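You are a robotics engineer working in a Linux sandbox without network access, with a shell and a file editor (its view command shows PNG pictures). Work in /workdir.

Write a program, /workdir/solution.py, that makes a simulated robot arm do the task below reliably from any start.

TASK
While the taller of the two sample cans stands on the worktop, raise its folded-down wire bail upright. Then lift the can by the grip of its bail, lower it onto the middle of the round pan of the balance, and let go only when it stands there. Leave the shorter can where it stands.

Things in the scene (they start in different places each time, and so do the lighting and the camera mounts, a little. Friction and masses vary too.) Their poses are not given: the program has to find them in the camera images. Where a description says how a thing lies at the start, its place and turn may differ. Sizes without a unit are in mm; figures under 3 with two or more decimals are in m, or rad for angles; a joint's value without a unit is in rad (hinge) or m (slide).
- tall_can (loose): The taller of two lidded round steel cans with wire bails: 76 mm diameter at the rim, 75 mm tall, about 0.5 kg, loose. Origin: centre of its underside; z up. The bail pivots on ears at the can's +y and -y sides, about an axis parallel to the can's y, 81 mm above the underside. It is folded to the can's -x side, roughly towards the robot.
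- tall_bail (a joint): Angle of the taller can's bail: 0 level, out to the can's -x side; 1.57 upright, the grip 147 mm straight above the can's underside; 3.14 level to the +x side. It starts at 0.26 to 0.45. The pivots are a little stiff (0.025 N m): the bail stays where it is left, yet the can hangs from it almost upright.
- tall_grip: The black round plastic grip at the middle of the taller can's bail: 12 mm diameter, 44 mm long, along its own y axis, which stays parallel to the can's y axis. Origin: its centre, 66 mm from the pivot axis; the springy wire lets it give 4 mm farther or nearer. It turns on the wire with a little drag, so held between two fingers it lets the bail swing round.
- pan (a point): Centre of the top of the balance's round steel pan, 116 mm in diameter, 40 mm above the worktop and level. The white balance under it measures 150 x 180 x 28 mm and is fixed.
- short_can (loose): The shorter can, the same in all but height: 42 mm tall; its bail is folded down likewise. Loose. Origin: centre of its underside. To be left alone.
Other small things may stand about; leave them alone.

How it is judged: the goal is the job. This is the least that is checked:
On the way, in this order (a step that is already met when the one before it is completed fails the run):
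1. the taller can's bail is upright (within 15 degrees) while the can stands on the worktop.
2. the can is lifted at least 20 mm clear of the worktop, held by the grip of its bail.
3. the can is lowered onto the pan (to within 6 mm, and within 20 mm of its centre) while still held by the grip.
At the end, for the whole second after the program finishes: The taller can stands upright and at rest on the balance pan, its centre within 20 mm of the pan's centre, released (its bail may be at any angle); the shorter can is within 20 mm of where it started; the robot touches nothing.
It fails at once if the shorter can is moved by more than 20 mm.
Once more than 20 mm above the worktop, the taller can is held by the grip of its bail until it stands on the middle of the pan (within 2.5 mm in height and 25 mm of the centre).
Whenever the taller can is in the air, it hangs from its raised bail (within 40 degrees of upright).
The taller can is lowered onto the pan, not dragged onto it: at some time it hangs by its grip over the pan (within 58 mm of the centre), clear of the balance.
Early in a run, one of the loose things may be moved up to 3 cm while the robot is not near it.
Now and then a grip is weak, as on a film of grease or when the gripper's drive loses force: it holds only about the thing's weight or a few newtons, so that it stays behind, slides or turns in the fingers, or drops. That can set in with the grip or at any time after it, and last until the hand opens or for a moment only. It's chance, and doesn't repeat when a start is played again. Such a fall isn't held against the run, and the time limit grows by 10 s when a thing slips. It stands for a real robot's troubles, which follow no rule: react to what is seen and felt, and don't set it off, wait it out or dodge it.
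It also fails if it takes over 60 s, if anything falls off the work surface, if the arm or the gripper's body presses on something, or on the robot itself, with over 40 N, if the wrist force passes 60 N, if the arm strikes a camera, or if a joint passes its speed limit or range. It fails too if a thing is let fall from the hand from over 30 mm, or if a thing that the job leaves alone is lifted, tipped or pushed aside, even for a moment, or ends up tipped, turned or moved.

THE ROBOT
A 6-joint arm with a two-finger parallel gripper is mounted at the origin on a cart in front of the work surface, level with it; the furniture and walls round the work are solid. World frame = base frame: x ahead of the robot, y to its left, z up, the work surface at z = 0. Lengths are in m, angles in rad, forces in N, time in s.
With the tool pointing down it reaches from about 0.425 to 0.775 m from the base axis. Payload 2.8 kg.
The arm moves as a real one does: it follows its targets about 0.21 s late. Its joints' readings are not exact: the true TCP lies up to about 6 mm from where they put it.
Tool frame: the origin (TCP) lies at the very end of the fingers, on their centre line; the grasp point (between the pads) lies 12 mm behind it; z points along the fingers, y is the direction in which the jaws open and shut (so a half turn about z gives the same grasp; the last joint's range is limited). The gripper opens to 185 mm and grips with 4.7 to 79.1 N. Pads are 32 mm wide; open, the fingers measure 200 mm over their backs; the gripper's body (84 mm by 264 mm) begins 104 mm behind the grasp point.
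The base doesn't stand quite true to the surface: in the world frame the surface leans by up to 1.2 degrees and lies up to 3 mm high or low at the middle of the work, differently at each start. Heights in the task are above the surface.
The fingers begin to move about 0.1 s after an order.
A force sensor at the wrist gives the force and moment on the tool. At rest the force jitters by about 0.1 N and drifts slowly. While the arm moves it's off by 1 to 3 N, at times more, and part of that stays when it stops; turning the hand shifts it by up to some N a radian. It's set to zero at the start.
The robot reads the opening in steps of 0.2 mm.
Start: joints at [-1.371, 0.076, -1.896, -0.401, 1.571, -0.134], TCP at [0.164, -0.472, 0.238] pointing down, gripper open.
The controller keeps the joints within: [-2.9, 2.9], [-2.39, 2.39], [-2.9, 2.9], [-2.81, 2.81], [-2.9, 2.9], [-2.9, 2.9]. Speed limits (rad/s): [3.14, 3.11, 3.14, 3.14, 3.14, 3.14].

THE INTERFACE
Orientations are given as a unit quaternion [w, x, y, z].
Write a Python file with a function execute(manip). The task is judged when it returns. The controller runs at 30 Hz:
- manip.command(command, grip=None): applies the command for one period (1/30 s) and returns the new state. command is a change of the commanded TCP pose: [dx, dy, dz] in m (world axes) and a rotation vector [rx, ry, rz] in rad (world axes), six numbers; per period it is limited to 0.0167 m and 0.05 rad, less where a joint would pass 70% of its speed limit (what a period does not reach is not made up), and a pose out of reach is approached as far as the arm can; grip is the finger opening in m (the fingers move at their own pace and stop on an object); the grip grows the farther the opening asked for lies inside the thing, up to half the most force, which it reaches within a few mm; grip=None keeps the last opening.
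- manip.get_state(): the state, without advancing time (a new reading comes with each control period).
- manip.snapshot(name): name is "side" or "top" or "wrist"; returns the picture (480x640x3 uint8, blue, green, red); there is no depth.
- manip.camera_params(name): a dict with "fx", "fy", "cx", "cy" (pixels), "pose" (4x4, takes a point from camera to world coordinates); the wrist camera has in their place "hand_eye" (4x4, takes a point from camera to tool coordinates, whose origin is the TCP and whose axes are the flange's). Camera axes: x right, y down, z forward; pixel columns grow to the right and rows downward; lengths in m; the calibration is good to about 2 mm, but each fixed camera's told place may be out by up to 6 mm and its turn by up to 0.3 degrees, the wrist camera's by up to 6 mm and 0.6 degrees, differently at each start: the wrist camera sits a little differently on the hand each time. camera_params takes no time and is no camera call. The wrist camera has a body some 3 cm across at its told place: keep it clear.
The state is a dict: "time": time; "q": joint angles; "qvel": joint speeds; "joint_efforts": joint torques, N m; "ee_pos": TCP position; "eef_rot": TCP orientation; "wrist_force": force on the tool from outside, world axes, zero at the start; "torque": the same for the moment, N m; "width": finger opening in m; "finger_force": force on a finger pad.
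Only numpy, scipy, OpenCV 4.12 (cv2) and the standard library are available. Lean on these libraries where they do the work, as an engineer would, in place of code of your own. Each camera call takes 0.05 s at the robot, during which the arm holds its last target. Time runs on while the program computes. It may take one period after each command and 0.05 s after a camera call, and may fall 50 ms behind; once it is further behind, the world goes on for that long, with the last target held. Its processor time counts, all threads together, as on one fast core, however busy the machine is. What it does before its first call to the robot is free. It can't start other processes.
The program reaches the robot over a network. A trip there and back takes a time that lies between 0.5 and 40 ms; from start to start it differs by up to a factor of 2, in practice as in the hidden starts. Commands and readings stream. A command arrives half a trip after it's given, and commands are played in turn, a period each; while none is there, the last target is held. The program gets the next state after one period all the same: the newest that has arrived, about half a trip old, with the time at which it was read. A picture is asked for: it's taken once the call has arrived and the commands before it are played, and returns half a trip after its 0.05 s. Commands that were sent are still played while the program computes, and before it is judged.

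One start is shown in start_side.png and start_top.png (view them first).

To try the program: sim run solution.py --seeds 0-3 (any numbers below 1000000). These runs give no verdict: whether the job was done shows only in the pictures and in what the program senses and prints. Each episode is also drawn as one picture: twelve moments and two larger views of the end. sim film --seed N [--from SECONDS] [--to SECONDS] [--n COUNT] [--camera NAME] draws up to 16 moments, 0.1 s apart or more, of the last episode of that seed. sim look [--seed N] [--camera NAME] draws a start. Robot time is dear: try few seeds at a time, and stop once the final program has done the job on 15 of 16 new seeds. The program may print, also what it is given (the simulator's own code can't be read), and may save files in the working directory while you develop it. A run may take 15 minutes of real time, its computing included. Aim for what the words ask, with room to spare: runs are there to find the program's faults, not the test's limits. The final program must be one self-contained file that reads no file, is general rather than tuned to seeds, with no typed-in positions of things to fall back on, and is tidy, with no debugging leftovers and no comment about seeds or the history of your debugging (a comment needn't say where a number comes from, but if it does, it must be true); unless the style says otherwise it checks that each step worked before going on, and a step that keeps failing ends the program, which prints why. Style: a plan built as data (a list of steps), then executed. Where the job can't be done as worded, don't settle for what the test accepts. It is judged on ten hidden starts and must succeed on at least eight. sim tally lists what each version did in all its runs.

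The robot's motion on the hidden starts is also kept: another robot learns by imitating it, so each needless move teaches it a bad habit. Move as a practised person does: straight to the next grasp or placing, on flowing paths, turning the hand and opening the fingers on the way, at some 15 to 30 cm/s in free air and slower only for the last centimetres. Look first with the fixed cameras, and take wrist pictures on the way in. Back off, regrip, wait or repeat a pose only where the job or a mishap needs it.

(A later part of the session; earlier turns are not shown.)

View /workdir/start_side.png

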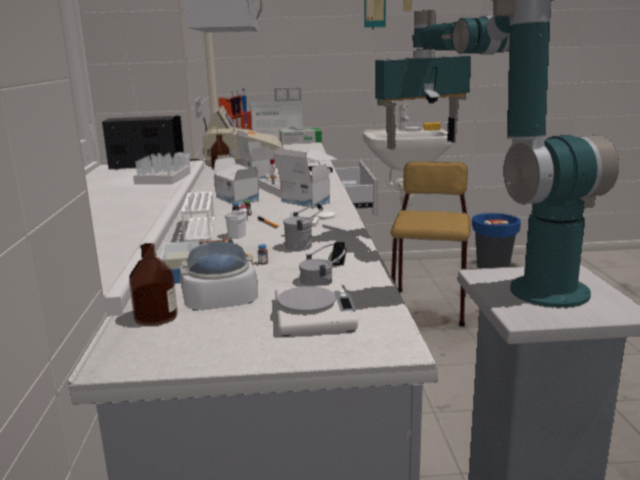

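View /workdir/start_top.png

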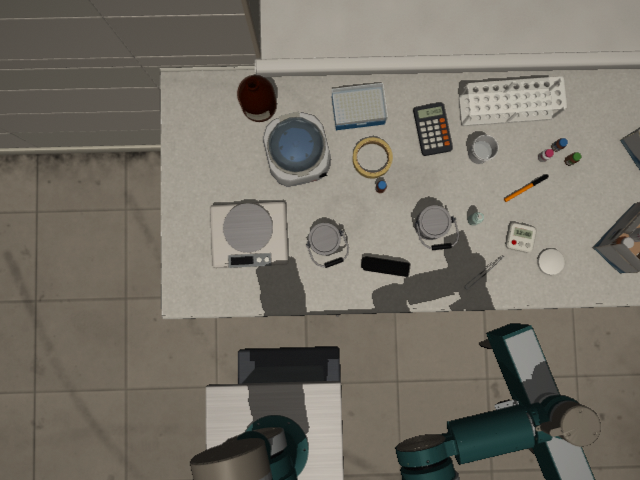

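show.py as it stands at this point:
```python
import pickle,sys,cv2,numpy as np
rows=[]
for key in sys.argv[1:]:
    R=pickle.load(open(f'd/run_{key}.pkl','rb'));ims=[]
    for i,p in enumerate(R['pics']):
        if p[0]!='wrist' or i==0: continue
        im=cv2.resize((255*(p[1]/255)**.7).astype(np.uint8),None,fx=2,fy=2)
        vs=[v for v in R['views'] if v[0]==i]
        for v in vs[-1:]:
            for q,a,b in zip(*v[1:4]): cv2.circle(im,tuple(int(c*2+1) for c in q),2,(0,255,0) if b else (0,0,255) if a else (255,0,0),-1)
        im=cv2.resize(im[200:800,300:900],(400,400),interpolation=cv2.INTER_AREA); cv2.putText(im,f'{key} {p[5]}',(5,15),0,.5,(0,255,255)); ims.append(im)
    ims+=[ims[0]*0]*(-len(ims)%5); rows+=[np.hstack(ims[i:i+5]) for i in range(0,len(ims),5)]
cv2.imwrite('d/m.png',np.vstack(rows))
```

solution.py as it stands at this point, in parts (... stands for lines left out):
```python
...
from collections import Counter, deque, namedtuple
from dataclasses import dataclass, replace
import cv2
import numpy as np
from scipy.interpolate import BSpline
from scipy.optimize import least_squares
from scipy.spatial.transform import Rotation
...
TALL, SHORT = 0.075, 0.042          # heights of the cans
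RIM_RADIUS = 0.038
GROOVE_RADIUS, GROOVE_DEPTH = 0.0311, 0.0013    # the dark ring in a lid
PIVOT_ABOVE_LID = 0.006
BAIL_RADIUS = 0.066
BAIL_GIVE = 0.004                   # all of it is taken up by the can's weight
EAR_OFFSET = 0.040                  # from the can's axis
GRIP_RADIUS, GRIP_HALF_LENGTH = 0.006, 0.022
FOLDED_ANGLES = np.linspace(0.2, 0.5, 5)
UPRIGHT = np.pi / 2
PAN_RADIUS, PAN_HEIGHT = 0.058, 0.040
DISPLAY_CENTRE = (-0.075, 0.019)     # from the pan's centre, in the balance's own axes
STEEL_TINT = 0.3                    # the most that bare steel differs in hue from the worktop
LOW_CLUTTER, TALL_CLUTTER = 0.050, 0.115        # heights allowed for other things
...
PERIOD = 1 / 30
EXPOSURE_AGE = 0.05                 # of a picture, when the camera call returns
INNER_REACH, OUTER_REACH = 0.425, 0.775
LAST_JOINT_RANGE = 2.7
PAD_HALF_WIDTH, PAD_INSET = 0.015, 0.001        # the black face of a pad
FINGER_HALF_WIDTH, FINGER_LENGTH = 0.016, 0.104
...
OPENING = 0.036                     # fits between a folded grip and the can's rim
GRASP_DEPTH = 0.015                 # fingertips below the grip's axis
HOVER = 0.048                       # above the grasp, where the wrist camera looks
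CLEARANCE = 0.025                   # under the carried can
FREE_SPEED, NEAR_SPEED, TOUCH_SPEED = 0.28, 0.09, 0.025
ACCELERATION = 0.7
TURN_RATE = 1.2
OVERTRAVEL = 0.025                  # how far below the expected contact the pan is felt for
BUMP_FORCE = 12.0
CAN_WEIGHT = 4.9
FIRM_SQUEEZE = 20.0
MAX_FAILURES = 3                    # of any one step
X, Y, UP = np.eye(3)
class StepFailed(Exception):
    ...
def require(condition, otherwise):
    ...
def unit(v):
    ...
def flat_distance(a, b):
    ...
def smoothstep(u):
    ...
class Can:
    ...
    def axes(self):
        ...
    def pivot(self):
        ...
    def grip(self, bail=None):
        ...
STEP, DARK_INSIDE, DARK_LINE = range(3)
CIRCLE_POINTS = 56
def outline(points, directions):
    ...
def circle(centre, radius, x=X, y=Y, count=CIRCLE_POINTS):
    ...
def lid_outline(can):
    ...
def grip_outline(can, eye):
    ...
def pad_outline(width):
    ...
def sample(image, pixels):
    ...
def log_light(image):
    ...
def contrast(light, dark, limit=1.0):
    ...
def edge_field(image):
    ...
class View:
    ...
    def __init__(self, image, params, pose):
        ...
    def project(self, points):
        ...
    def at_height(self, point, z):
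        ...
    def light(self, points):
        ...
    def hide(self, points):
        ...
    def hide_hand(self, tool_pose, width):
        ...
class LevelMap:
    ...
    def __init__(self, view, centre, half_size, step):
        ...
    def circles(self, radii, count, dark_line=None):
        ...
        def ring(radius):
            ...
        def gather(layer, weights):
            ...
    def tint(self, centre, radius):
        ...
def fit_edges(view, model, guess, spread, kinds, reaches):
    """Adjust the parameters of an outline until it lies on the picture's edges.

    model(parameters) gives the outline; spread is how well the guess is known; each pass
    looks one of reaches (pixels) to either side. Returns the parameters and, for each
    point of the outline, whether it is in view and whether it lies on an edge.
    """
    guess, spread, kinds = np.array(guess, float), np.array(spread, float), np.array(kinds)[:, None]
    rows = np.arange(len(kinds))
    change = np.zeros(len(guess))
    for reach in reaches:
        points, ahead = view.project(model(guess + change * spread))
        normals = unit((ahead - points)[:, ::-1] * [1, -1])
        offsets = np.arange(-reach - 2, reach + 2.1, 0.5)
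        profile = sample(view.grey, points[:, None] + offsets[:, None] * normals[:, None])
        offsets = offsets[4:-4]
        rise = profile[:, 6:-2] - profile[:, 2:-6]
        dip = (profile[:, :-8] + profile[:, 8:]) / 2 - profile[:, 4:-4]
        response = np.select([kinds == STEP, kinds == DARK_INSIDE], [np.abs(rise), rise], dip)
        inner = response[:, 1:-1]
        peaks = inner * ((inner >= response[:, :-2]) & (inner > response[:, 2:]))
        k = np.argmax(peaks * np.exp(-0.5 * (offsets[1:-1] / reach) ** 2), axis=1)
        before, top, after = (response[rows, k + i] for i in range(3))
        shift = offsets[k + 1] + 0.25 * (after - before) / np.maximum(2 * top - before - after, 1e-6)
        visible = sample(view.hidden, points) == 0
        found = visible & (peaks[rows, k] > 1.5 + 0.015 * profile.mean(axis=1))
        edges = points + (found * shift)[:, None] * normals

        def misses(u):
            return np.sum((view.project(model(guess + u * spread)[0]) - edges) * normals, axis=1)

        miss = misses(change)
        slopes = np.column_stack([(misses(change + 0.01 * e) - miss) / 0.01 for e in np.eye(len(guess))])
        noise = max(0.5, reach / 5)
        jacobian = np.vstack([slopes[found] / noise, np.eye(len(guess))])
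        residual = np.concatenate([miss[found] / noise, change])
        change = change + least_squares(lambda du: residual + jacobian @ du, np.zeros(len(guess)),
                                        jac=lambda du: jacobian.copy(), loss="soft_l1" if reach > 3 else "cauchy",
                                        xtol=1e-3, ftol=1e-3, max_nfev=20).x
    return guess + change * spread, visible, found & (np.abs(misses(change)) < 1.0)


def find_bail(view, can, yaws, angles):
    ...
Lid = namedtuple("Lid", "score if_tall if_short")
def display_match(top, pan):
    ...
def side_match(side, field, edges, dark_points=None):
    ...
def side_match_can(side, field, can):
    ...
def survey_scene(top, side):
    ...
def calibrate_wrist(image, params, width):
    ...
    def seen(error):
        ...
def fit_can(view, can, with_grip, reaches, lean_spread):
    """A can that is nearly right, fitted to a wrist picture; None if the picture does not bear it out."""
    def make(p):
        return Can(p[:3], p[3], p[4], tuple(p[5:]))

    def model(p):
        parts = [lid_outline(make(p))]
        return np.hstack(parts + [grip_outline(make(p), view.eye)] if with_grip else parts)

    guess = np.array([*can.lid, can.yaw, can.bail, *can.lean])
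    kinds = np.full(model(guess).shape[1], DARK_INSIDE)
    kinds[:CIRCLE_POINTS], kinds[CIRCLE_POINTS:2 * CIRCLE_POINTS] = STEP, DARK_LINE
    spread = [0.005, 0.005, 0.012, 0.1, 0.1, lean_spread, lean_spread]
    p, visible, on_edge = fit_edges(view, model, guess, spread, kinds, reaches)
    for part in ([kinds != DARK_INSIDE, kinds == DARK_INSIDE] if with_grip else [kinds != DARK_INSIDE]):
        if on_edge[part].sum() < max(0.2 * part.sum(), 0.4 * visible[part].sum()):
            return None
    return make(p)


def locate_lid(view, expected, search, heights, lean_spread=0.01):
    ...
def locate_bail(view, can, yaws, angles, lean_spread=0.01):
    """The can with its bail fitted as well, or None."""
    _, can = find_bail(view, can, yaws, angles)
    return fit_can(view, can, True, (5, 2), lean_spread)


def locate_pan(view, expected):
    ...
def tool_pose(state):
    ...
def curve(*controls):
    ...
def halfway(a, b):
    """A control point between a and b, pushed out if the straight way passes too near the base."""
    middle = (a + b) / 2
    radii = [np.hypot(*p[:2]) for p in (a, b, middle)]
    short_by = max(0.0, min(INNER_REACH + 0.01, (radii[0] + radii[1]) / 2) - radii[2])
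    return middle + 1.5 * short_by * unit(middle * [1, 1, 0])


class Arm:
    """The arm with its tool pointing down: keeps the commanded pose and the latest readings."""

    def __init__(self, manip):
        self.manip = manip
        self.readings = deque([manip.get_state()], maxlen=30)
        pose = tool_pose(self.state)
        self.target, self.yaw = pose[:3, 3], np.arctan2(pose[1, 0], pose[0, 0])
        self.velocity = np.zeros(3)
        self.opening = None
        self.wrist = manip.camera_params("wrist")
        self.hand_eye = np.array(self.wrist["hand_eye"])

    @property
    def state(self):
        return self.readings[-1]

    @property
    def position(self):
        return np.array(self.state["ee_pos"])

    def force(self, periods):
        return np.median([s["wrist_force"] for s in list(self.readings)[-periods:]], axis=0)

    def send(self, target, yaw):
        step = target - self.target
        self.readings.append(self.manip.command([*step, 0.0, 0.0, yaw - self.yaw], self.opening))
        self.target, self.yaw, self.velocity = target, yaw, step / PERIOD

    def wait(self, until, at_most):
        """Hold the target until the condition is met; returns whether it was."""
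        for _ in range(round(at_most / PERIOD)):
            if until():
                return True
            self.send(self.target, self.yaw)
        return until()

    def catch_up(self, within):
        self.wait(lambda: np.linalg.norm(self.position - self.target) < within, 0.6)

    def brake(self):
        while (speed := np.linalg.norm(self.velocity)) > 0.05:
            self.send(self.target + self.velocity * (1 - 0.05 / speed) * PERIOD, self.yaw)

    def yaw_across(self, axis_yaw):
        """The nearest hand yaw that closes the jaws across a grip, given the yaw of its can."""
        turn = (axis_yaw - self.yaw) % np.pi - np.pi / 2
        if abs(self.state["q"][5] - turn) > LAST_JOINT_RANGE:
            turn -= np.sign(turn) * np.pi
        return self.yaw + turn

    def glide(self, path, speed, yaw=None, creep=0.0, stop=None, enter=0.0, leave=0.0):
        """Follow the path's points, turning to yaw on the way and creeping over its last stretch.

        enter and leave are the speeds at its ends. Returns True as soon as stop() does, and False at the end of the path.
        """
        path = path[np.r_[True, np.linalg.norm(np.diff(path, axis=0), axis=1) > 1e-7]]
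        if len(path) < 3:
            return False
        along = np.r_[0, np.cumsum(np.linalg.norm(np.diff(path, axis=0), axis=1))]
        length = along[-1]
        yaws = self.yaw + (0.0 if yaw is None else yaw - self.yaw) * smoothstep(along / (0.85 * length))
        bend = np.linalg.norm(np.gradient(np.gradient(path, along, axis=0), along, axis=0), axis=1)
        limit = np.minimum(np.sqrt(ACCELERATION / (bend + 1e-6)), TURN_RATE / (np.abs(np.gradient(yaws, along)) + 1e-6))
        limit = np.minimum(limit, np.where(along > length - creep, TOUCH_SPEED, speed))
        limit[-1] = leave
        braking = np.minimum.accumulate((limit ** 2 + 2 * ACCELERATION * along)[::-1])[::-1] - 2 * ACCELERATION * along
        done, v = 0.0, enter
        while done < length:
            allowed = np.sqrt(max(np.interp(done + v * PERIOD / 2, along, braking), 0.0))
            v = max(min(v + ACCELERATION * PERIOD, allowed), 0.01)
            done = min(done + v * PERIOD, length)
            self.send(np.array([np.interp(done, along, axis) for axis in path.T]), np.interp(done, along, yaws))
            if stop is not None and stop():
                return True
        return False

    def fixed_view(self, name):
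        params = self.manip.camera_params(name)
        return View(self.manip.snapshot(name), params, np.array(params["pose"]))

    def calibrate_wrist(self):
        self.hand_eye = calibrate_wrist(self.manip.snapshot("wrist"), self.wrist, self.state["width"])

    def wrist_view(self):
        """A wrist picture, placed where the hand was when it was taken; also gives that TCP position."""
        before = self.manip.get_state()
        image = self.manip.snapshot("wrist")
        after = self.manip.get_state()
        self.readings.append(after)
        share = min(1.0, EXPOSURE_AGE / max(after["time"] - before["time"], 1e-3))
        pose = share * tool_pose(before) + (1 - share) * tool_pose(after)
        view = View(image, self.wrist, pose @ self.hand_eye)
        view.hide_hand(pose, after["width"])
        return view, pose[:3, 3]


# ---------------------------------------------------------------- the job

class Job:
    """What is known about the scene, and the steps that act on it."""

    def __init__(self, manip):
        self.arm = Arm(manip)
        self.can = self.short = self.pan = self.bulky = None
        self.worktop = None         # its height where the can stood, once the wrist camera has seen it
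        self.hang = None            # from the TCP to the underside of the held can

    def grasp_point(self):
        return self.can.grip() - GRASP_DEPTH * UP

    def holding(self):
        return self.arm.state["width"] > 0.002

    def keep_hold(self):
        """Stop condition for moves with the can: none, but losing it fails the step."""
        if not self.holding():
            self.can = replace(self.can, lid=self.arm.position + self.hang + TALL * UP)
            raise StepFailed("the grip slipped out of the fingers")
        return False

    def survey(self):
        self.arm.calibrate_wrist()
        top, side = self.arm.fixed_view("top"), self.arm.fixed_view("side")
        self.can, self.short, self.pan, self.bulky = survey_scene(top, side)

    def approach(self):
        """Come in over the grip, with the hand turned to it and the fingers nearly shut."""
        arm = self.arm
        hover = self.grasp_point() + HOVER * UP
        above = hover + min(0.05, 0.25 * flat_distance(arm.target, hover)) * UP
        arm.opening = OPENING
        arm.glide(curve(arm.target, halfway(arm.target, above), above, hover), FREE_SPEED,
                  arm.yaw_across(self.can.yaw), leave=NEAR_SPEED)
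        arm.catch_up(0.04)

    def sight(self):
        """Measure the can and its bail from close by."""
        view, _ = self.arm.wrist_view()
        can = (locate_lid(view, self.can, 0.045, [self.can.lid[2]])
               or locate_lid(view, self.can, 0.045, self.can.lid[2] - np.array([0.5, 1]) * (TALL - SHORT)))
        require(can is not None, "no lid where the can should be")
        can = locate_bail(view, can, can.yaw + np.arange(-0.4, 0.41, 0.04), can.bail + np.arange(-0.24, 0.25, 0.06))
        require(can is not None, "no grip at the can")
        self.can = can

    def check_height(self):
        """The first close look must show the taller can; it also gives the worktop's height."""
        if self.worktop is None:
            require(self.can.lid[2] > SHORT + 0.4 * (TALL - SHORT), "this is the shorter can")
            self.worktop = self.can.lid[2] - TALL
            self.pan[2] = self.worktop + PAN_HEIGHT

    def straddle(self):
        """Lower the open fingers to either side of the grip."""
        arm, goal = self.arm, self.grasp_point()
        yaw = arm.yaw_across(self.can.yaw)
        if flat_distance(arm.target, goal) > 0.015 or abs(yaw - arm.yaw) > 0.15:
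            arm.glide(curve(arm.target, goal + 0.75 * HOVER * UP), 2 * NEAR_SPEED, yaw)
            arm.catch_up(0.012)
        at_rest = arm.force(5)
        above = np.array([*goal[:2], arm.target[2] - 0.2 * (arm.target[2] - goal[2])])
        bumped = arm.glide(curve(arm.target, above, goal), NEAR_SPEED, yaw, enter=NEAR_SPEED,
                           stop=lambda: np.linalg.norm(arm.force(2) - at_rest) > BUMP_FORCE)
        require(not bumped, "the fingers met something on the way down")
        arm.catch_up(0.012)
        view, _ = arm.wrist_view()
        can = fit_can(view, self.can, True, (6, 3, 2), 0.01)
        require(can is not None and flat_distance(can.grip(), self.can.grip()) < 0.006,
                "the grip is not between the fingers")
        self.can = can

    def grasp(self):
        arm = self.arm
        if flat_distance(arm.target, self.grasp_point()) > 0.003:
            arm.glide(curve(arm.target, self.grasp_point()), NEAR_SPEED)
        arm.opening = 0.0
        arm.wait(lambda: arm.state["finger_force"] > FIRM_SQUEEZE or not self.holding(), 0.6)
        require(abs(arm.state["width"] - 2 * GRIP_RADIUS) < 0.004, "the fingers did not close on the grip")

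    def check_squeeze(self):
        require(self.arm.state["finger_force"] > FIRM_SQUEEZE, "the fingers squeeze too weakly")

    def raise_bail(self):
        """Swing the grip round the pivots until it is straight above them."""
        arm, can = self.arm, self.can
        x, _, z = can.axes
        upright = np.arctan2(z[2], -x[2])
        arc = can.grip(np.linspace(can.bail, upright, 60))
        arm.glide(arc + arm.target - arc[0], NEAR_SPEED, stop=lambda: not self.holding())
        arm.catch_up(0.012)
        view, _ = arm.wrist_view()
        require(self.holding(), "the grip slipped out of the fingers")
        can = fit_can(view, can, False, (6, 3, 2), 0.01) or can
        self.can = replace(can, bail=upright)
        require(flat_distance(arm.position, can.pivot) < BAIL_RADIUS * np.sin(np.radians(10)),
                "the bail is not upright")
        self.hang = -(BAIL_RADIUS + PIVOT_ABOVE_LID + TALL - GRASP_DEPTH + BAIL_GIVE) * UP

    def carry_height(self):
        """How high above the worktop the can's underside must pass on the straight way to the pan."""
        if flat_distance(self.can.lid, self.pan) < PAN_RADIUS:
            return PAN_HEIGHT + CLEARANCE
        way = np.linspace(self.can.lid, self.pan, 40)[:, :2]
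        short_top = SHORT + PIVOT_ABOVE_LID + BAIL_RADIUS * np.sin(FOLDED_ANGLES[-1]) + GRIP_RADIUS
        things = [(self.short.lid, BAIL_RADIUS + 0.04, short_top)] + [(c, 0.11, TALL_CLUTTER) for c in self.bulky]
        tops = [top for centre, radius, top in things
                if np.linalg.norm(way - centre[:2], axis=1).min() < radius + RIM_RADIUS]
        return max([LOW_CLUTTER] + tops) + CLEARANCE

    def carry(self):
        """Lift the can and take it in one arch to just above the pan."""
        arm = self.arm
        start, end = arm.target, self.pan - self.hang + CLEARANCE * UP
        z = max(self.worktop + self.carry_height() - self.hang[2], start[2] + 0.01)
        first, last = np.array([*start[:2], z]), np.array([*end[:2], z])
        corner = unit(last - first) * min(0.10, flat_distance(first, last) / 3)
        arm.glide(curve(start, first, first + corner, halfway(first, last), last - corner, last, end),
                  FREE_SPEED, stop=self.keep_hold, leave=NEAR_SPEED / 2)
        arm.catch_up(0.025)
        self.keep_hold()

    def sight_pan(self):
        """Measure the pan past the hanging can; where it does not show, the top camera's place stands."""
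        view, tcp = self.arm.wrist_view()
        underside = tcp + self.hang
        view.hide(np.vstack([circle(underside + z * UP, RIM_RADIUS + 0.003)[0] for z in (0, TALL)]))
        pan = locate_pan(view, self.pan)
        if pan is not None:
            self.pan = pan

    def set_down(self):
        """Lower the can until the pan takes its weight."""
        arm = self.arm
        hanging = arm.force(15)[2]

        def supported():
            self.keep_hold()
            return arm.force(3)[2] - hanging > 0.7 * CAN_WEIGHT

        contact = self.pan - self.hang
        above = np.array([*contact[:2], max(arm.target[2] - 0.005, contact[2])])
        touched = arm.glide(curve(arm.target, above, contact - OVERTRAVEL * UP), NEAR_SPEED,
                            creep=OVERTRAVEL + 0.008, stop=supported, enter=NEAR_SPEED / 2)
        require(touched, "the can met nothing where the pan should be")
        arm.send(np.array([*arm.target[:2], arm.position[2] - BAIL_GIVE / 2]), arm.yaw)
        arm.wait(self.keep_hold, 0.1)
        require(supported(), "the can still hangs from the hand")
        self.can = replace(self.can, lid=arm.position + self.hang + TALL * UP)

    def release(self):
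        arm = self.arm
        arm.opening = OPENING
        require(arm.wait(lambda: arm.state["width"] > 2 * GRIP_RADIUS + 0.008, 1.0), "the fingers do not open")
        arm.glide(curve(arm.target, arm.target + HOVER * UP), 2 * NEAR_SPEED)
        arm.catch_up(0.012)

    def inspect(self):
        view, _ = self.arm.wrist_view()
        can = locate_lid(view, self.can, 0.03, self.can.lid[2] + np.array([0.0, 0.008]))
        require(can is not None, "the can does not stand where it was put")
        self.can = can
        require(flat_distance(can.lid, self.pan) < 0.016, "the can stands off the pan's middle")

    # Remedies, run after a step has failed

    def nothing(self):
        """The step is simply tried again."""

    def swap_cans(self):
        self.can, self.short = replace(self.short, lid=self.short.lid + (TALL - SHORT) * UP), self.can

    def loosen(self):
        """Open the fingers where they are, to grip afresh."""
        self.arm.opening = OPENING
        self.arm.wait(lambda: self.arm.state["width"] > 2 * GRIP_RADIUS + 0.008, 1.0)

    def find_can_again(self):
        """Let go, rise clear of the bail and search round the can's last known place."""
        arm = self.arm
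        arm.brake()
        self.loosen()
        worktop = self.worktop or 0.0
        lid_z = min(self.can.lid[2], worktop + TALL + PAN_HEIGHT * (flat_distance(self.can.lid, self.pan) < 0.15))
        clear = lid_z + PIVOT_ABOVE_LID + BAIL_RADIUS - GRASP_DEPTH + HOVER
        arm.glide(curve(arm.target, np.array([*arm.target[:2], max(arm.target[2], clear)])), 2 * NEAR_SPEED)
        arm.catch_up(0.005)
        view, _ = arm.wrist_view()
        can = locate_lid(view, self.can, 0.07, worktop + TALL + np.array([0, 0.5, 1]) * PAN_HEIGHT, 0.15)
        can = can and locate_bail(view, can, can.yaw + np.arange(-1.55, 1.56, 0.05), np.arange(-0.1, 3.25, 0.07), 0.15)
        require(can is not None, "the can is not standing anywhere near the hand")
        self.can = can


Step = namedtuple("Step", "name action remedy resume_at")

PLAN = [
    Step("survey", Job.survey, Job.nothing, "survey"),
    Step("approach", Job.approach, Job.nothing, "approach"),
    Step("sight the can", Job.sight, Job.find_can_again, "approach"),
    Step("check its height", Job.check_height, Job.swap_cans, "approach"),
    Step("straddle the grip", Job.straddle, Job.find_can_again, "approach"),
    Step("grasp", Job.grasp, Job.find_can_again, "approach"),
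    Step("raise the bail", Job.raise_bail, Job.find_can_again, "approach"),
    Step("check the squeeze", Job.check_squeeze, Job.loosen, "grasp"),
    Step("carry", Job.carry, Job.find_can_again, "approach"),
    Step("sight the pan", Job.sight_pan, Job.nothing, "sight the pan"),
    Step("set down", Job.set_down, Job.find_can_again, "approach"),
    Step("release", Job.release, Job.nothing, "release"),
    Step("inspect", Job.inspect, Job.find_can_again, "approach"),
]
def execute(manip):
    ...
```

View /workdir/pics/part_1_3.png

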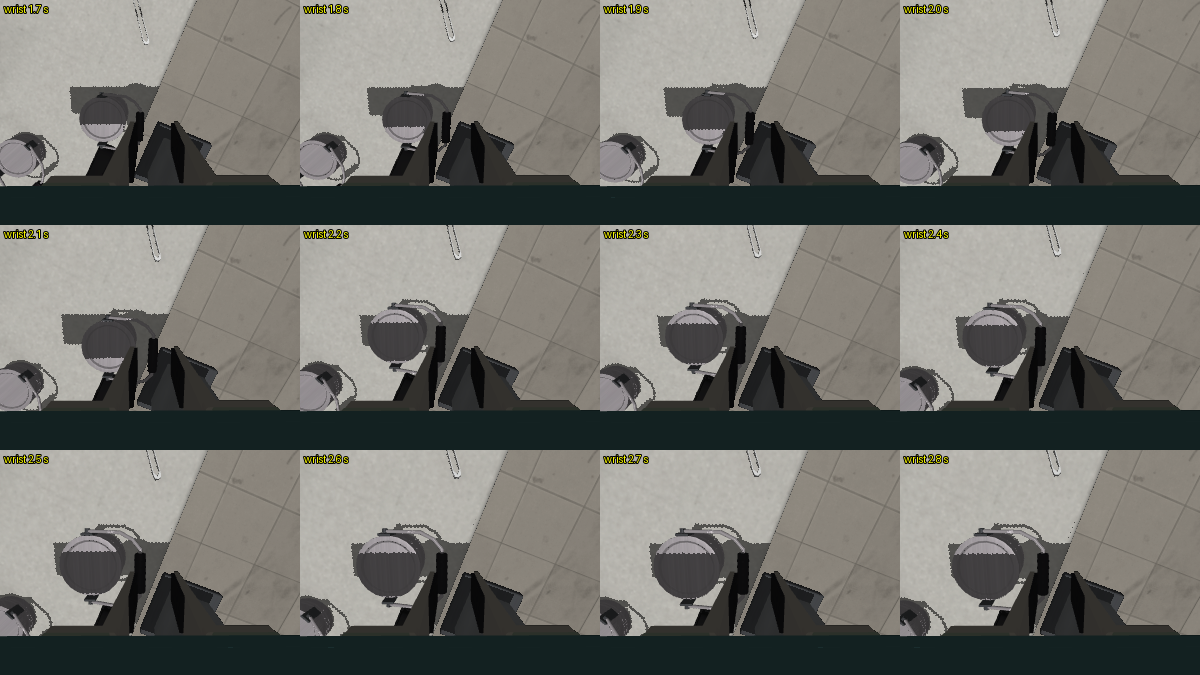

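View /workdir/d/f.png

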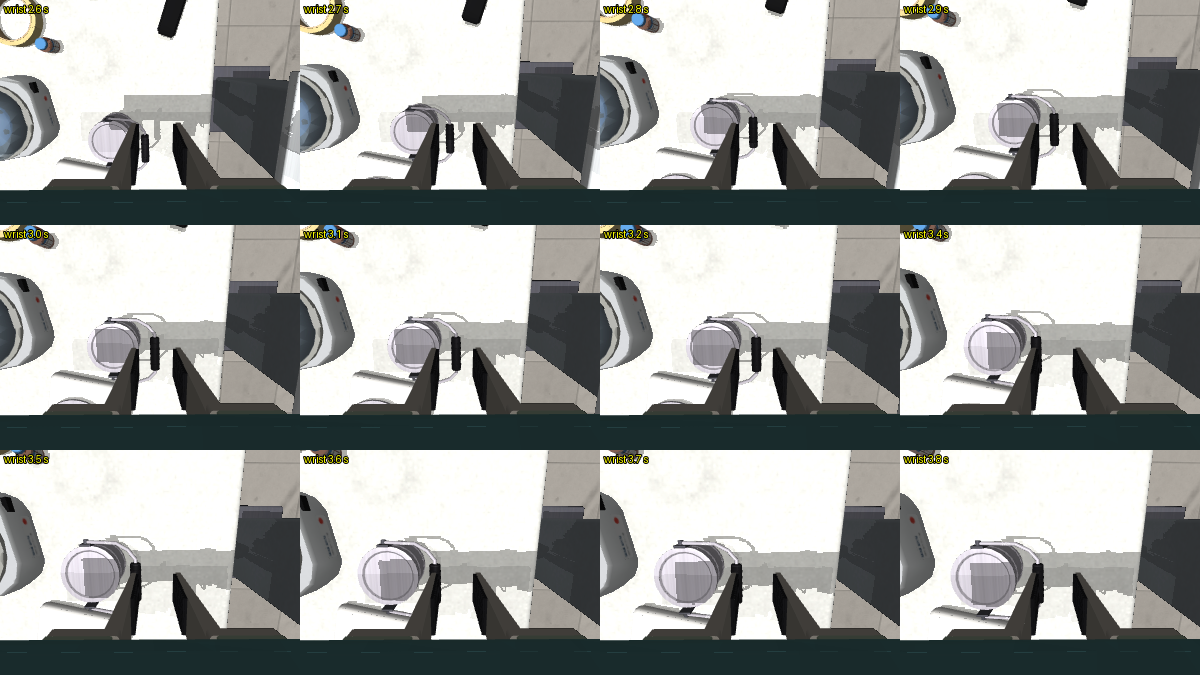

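```bash
cd /workdir; python3 - <<'E'
s=open('solution.py').read()
def rep(a,b):
    global s
    assert s.count(a)==1,(a,s.count(a)); s=s.replace(a,b)
rep('''    change = np.zeros(len(guess))
    for reach''','''    change = np.zeros(len(guess))

    def loss(squares):
        """Cauchy for the edge points, which may be outliers; plain squares for the pull of the guess."""
        weight = 1 / (1 + squares)
        rho = np.array([np.log1p(squares), weight, np.zeros_like(weight)])
        rho[0, -len(guess):], rho[1, -len(guess):] = squares[-len(guess):], 1
        return rho

    for reach''')
rep('''        k = np.argmax(peaks * np.exp(-0.5 * (offsets[1:-1] / reach) ** 2), axis=1)
''','''        leeway = np.where(kinds == DARK_INSIDE, reach, min(reach, 3))   # faint edges have stronger neighbours
        peaks *= np.abs(offsets[1:-1]) < 1.5 * leeway
        k = np.argmax(peaks * np.exp(-0.5 * (offsets[1:-1] / leeway) ** 2), axis=1)
''')
rep('''noise = max(0.5, reach / 5)''','''noise = max(0.6, (reach - 1) / 3)''')
rep('''jac=lambda du: jacobian.copy(), loss="soft_l1" if reach > 3 else "cauchy",
                                        xtol=1e-3, ftol=1e-3, max_nfev=20).x''','''jac=lambda du: jacobian.copy(), loss=loss, ftol=1e-4, max_nfev=15).x''')
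rep("True, (5, 2), lean_spread","True, (9, 5, 3, 2), lean_spread")
rep("0.012, 0.1, 0.1, lean","0.012, 0.15, 0.25, lean")
open('solution.py','w').write(s)
E
cat > replay.py <<'E'
# re-fit every recorded wrist picture of the can from the pre-step estimate
import pickle,sys,glob,time,numpy as np,cv2,solution as S
np.set_printoptions(precision=4,suppress=True,linewidth=200)
def view(R,p):
    n,im,par,a,b,_=p; sh=min(1,S.EXPOSURE_AGE/(b['time']-a['time'])); P=sh*S.tool_pose(a)+(1-sh)*S.tool_pose(b)
    v=S.View(im,par,P@R['he']); v.hide_hand(P,b['width']); return v,P
def before(R,p):
    st=[s for s in R['steps'] if s[1]<=p[3]['time']+1e-6 and s[0]==p[5]][-1]; i=[id(s) for s in R['steps']].index(id(st)); return R['steps'][i-1]
last=[None];fe=S.fit_edges
def spy(v,model,*a):
    r=fe(v,model,*a); last[0]=(v.project(model(r[0])[0]),r[1],r[2]); return r
S.fit_edges=spy
if __name__=='__main__':
  ims=[]
  for key in sys.argv[1:] or [f[6:-4] for f in sorted(glob.glob('d/run_*.pkl'))]:
    R=pickle.load(open(f'd/run_{key}.pkl','rb')); p=R['pics'][0]; R['he']=S.calibrate_wrist(p[1],p[2],p[4]['width'])
    for p in R['pics'][3:]:
        v,P=view(R,p); st=before(R,p); can=S.Can(**st[2]); t=time.process_time()
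        if p[5]=='sight_pan':
            v.hide(np.vstack([S.circle(P[:3,3]+st[5]+z*S.UP,.041)[0] for z in (0,.075)])); print(key,'pan',S.locate_pan(v,st[3]),last[0][2].sum(),last[0][1].sum());continue
        if p[5] in('raise_bail','inspect'): c=S.locate_lid(v,can,.03,[can.lid[2]])
        else:
            c=S.locate_lid(v,can,.045,[min(.075,can.lid[2])]); 
            if p[5]=='find_can_again': c=c and S.locate_bail(v,c,c.yaw + np.arange(-1.55, 1.56, 0.05), np.arange(-0.1, 3.25, 0.07),.15)
            else: c=c and S.locate_bail(v,c,c.yaw + np.arange(-0.4, 0.41, 0.04), c.bail + np.arange(-0.24, 0.25, 0.06))
        q,vis,ok=last[0]
        print(key,f'{p[5]:14s}',c and (c.lid,round(float(c.yaw),3),round(float(c.bail),3),np.round(c.lean,3),c.grip()),[f'{ok[a:b].sum()}/{vis[a:b].sum()}' for a,b in ((0,56),(56,112),(112,200))],round(time.process_time()-t,3))
        im=cv2.resize((255*(p[1]/255)**.7).astype(np.uint8),None,fx=2,fy=2)
        for x,a,b in zip(q,vis,ok): cv2.circle(im,tuple(int(c*2+1) for c in x),2,(0,255,0) if b else (0,0,255) if a else (255,0,0),-1)
        ims.append(im[250:750,300:800])
  ims=ims[:16];ims+=[ims[0]*0]*(-len(ims)%4); cv2.imwrite('d/m.png',np.vstack([np.hstack(ims[i:i+4]) for i in range(0,len(ims),4)]))
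E
python3 replay.py | sed 's/array//g'
```

View /workdir/d/m.png

```text
343065 sight          (([ 0.3784, -0.3156,  0.063 ]), 0.347, 0.336, ([ 0.006, -0.005]), ([ 0.3196, -0.3369,  0.0904])) ['41/45', '42/49', '36/36'] 0.08
343065 straddle       (([ 0.3989, -0.324 ,  0.0651]), 0.341, 0.161, ([-0.001, -0.012]), ([ 0.3373, -0.3458,  0.0809])) ['51/56', '33/56', '25/28'] 0.077
343065 find_can_again (([ 0.399 , -0.3236,  0.0631]), 0.306, 0.181, ([ 0.004, -0.016]), ([ 0.3368, -0.3432,  0.0798])) ['52/56', '37/56', '36/36'] 0.087
343065 sight          (([ 0.3985, -0.3233,  0.0641]), 0.305, 0.176, ([ 0.005, -0.011]), ([ 0.3363, -0.3429,  0.081 ])) ['41/44', '34/49', '36/36'] 0.081
343065 straddle       (([ 0.3984, -0.323 ,  0.0638]), 0.303, 0.216, ([-0.002, -0.032]), ([ 0.3363, -0.3422,  0.082 ])) ['29/33', '24/42', '21/36'] 0.08
343065 find_can_again (([ 0.3987, -0.3235,  0.0631]), 0.311, 0.188, ([-0.   , -0.017]), ([ 0.3367, -0.3433,  0.0804])) ['47/48', '44/52', '35/36'] 0.096
343065 sight          (([ 0.3985, -0.3232,  0.0638]), 0.303, 0.186, ([ 0.01 , -0.012]), ([ 0.3364, -0.3427,  0.0811])) ['39/42', '28/44', '33/36'] 0.082
343065 straddle       (([ 0.3989, -0.323 ,  0.0656]), 0.303, 0.177, ([ 0.011, -0.   ]), ([ 0.3369, -0.3426,  0.0831])) ['31/33', '21/42', '30/36'] 0.08
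346828 sight          (([ 0.4038, -0.4032,  0.0623]), -0.084, 0.42, ([0.009, 0.004]), ([ 0.3438, -0.3985,  0.0955])) ['40/45', '48/48', '36/36'] 0.075
346828 straddle       (([ 0.4042, -0.4032,  0.0627]), -0.092, 0.409, ([0.01 , 0.008]), ([ 0.3441, -0.3979,  0.0955])) ['36/38', '34/39', '36/36'] 0.079
346828 raise_bail     (([ 0.4046, -0.403 ,  0.0636]), -0.092, 0.415, ([0.006, 0.002]), ([ 0.3446, -0.3976,  0.0963])) ['28/40', '33/38', '0/0'] 0.037
346828 pan [0.4984 0.0333 0.0404] 28 32
346828 inspect        (([0.4982, 0.0359, 0.1092]), -0.092, 1.569, ([0.002, 0.003]), ([0.4983, 0.0357, 0.1812])) ['30/41', '44/47', '0/0'] 0.039
350947 sight          (([ 0.4905, -0.4119,  0.0616]), 0.07, 0.413, ([0.005, 0.   ]), ([ 0.4302, -0.4163,  0.0941])) ['45/49', '56/56', '23/24'] 0.079
350947 straddle       (([ 0.4905, -0.4115,  0.0621]), 0.068, 0.415, ([-0.003, -0.009]), ([ 0.4299, -0.4155,  0.0942])) ['27/40', '36/42', '35/36'] 0.079
350947 raise_bail     (([ 0.4909, -0.4113,  0.0637]), 0.07, 0.419, ([-0.014, -0.01 ]), ([ 0.4304, -0.415 ,  0.096 ])) ['32/41', '35/39', '0/0'] 0.039
350947 pan [0.4245 0.0148 0.0373] 23 32
350947 inspect        (([0.4261, 0.0158, 0.1129]), 0.069, 1.584, ([-0.046, -0.011]), ([0.4261, 0.0191, 0.1848])) ['40/45', '46/50', '0/0'] 0.039
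355017 sight          (([ 0.4811, -0.0939,  0.0662]), 0.391, 0.292, ([0.008, 0.007]), ([ 0.4228, -0.1181,  0.0914])) ['48/56', '56/56', '24/24'] 0.075
355017 straddle       (([ 0.4811, -0.0938,  0.068 ]), 0.387, 0.275, ([0.006, 0.014]), ([ 0.4226, -0.1178,  0.0926])) ['32/39', '27/42', '33/36'] 0.083
355017 raise_bail     (([ 0.4829, -0.0926,  0.0661]), 0.409, 0.258, ([0.009, 0.015]), ([ 0.4247, -0.1182,  0.0896])) ['31/41', '36/38', '0/0'] 0.04
355017 pan [0.4817 0.0995 0.0352] 28 32
355017 inspect        (([0.4808, 0.1018, 0.1064]), 0.408, 1.563, ([0.015, 0.063]), ([0.4848, 0.1006, 0.1783])) ['37/44', '45/49', '0/0'] 0.038
357951 sight          (([ 0.4691, -0.4516,  0.0638]), 0.198, 0.344, ([0.009, 0.008]), ([ 0.4085, -0.464 ,  0.0924])) ['42/48', '53/54', '36/36'] 0.078
357951 straddle       (([ 0.4699, -0.4513,  0.0642]), 0.196, 0.342, ([0.002, 0.003]), ([ 0.409 , -0.4635,  0.0925])) ['36/39', '30/41', '35/36'] 0.079
357951 raise_bail     (([ 0.4695, -0.4511,  0.0639]), 0.188, 0.363, ([-0.012,  0.02 ]), ([ 0.4095, -0.4623,  0.0947])) ['35/43', '34/41', '0/0'] 0.039
357951 pan [0.4976 0.1036 0.037 ] 29 31
357951 inspect        (([0.4987, 0.1032, 0.1128]), 0.188, 1.543, ([0.01 , 0.015]), ([0.498 , 0.1021, 0.1847])) ['38/46', '46/51', '0/0'] 0.037
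362998 sight          (([ 0.4952, -0.239 ,  0.0671]), 0.273, 0.387, ([-0.016,  0.014]), ([ 0.4367, -0.255 ,  0.0991])) ['47/56', '56/56', '22/25'] 0.076
362998 straddle       (([ 0.4945, -0.239 ,  0.0704]), 0.28, 0.388, ([-0.028,  0.026]), ([ 0.4366, -0.255 ,  0.1034])) ['33/40', '36/41', '21/36'] 0.081
362998 raise_bail     (([ 0.4959, -0.2377,  0.0688]), 0.28, 0.386, ([-0.03 ,  0.026]), ([ 0.438 , -0.2537,  0.1017])) ['29/42', '35/39', '0/0'] 0.041
362998 pan [0.4528 0.0187 0.0338] 29 32
362998 inspect        (([0.4526, 0.0188, 0.1062]), 0.28, 1.538, ([-0.027,  0.025]), ([0.4523, 0.0201, 0.1781])) ['35/43', '44/50', '0/0'] 0.038
370397 sight          (([ 0.5234, -0.0424,  0.0724]), 0.077, 0.308, ([0.004, 0.003]), ([ 0.4608, -0.0474,  0.0986])) ['34/42', '41/42', '36/36'] 0.077
370397 straddle       (([ 0.5232, -0.0417,  0.0722]), 0.072, 0.312, ([0.01 , 0.001]), ([ 0.4606, -0.0465,  0.0985])) ['33/40', '27/43', '34/36'] 0.078
370397 raise_bail     (([ 0.5224, -0.0405,  0.0733]), 0.072, 0.325, ([ 0.007, -0.004]), ([ 0.4599, -0.0452,  0.1001])) ['36/41', '36/40', '0/0'] 0.037
370397 pan [0.5053 0.1438 0.0455] 28 32
370397 inspect        (([0.5038, 0.1454, 0.1125]), 0.072, 1.581, ([ 0.007, -0.   ]), ([0.5044, 0.145 , 0.1845])) ['38/46', '44/50', '0/0'] 0.037
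374402 sight          (([ 0.4989, -0.0407,  0.0696]), 0.017, 0.362, ([0.003, 0.008]), ([ 0.4374, -0.0418,  0.0994])) ['32/39', '40/40', '36/36'] 0.075
374402 straddle       (([ 0.5223, -0.0434,  0.0718]), 0.021, 0.125, ([-0.001,  0.024]), ([ 0.4572, -0.0448,  0.0876])) ['54/56', '46/56', '20/23'] 0.077
374402 find_can_again (([ 0.5224, -0.0435,  0.0715]), 0.012, -0.021, ([-0.019,  0.019]), ([ 0.4565, -0.0442,  0.0774])) ['51/56', '56/56', '30/30'] 0.087
374402 sight          (([ 0.5219, -0.0436,  0.0714]), 0.009, -0.037, ([-0.021,  0.025]), ([ 0.4561, -0.0441,  0.0766])) ['43/46', '50/52', '36/36'] 0.075
374402 straddle       (([ 0.5217, -0.0436,  0.0734]), 0.006, -0.044, ([-0.021,  0.035]), ([ 0.4559, -0.0439,  0.0788])) ['37/40', '29/42', '33/36'] 0.079
374402 raise_bail     (([ 0.5224, -0.0422,  0.0717]), 0.008, -0.036, ([-0.025,  0.032]), ([ 0.4566, -0.0426,  0.0774])) ['33/43', '35/40', '0/0'] 0.038
374402 pan [0.5785 0.1193 0.0398] 25 31
374402 inspect        (([0.5774, 0.1194, 0.1092]), 0.008, 1.538, ([-0.019,  0.031]), ([0.5774, 0.1207, 0.1812])) ['36/46', '43/50', '0/0'] 0.039
388260 sight          (([ 0.4823, -0.2984,  0.0702]), 0.135, 0.353, ([0.   , 0.015]), ([ 0.4213, -0.3068,  0.0999])) ['46/50', '55/56', '26/26'] 0.075
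388260 straddle       (([ 0.4827, -0.2983,  0.0715]), 0.13, 0.343, ([-0.001,  0.021]), ([ 0.4216, -0.3063,  0.101 ])) ['34/39', '39/41', '35/36'] 0.079
388260 raise_bail     (([ 0.4846, -0.2988,  0.0716]), 0.129, 0.346, ([-0.004,  0.018]), ([ 0.4235, -0.3067,  0.1011])) ['36/41', '36/39', '0/0'] 0.038
388260 pan [0.4592 0.0117 0.036 ] 30 32
388260 inspect        (([0.4584, 0.0126, 0.1096]), 0.128, 1.554, ([-0.004,  0.015]), ([0.4584, 0.0128, 0.1816])) ['37/44', '42/48', '0/0'] 0.037
392821 sight          (([ 0.4087, -0.3269,  0.0687]), 0.562, 0.39, ([-0.   ,  0.016]), ([ 0.3576, -0.3594,  0.1007])) ['46/48', '53/53', '36/36'] 0.076
392821 straddle       (([ 0.4085, -0.3268,  0.0695]), 0.559, 0.384, ([0.001, 0.024]), ([ 0.3574, -0.3593,  0.1015])) ['33/39', '35/39', '34/36'] 0.077
392821 raise_bail     (([ 0.41  , -0.3264,  0.0706]), 0.559, 0.385, ([-0.003,  0.026]), ([ 0.3589, -0.3587,  0.1028])) ['39/42', '34/39', '0/0'] 0.038
392821 pan [0.4911 0.113  0.0325] 33 34
392821 inspect        (([0.4888, 0.1144, 0.1059]), 0.559, 1.553, ([-0.018,  0.024]), ([0.4895, 0.1151, 0.1779])) ['32/44', '39/50', '0/0'] 0.038
```

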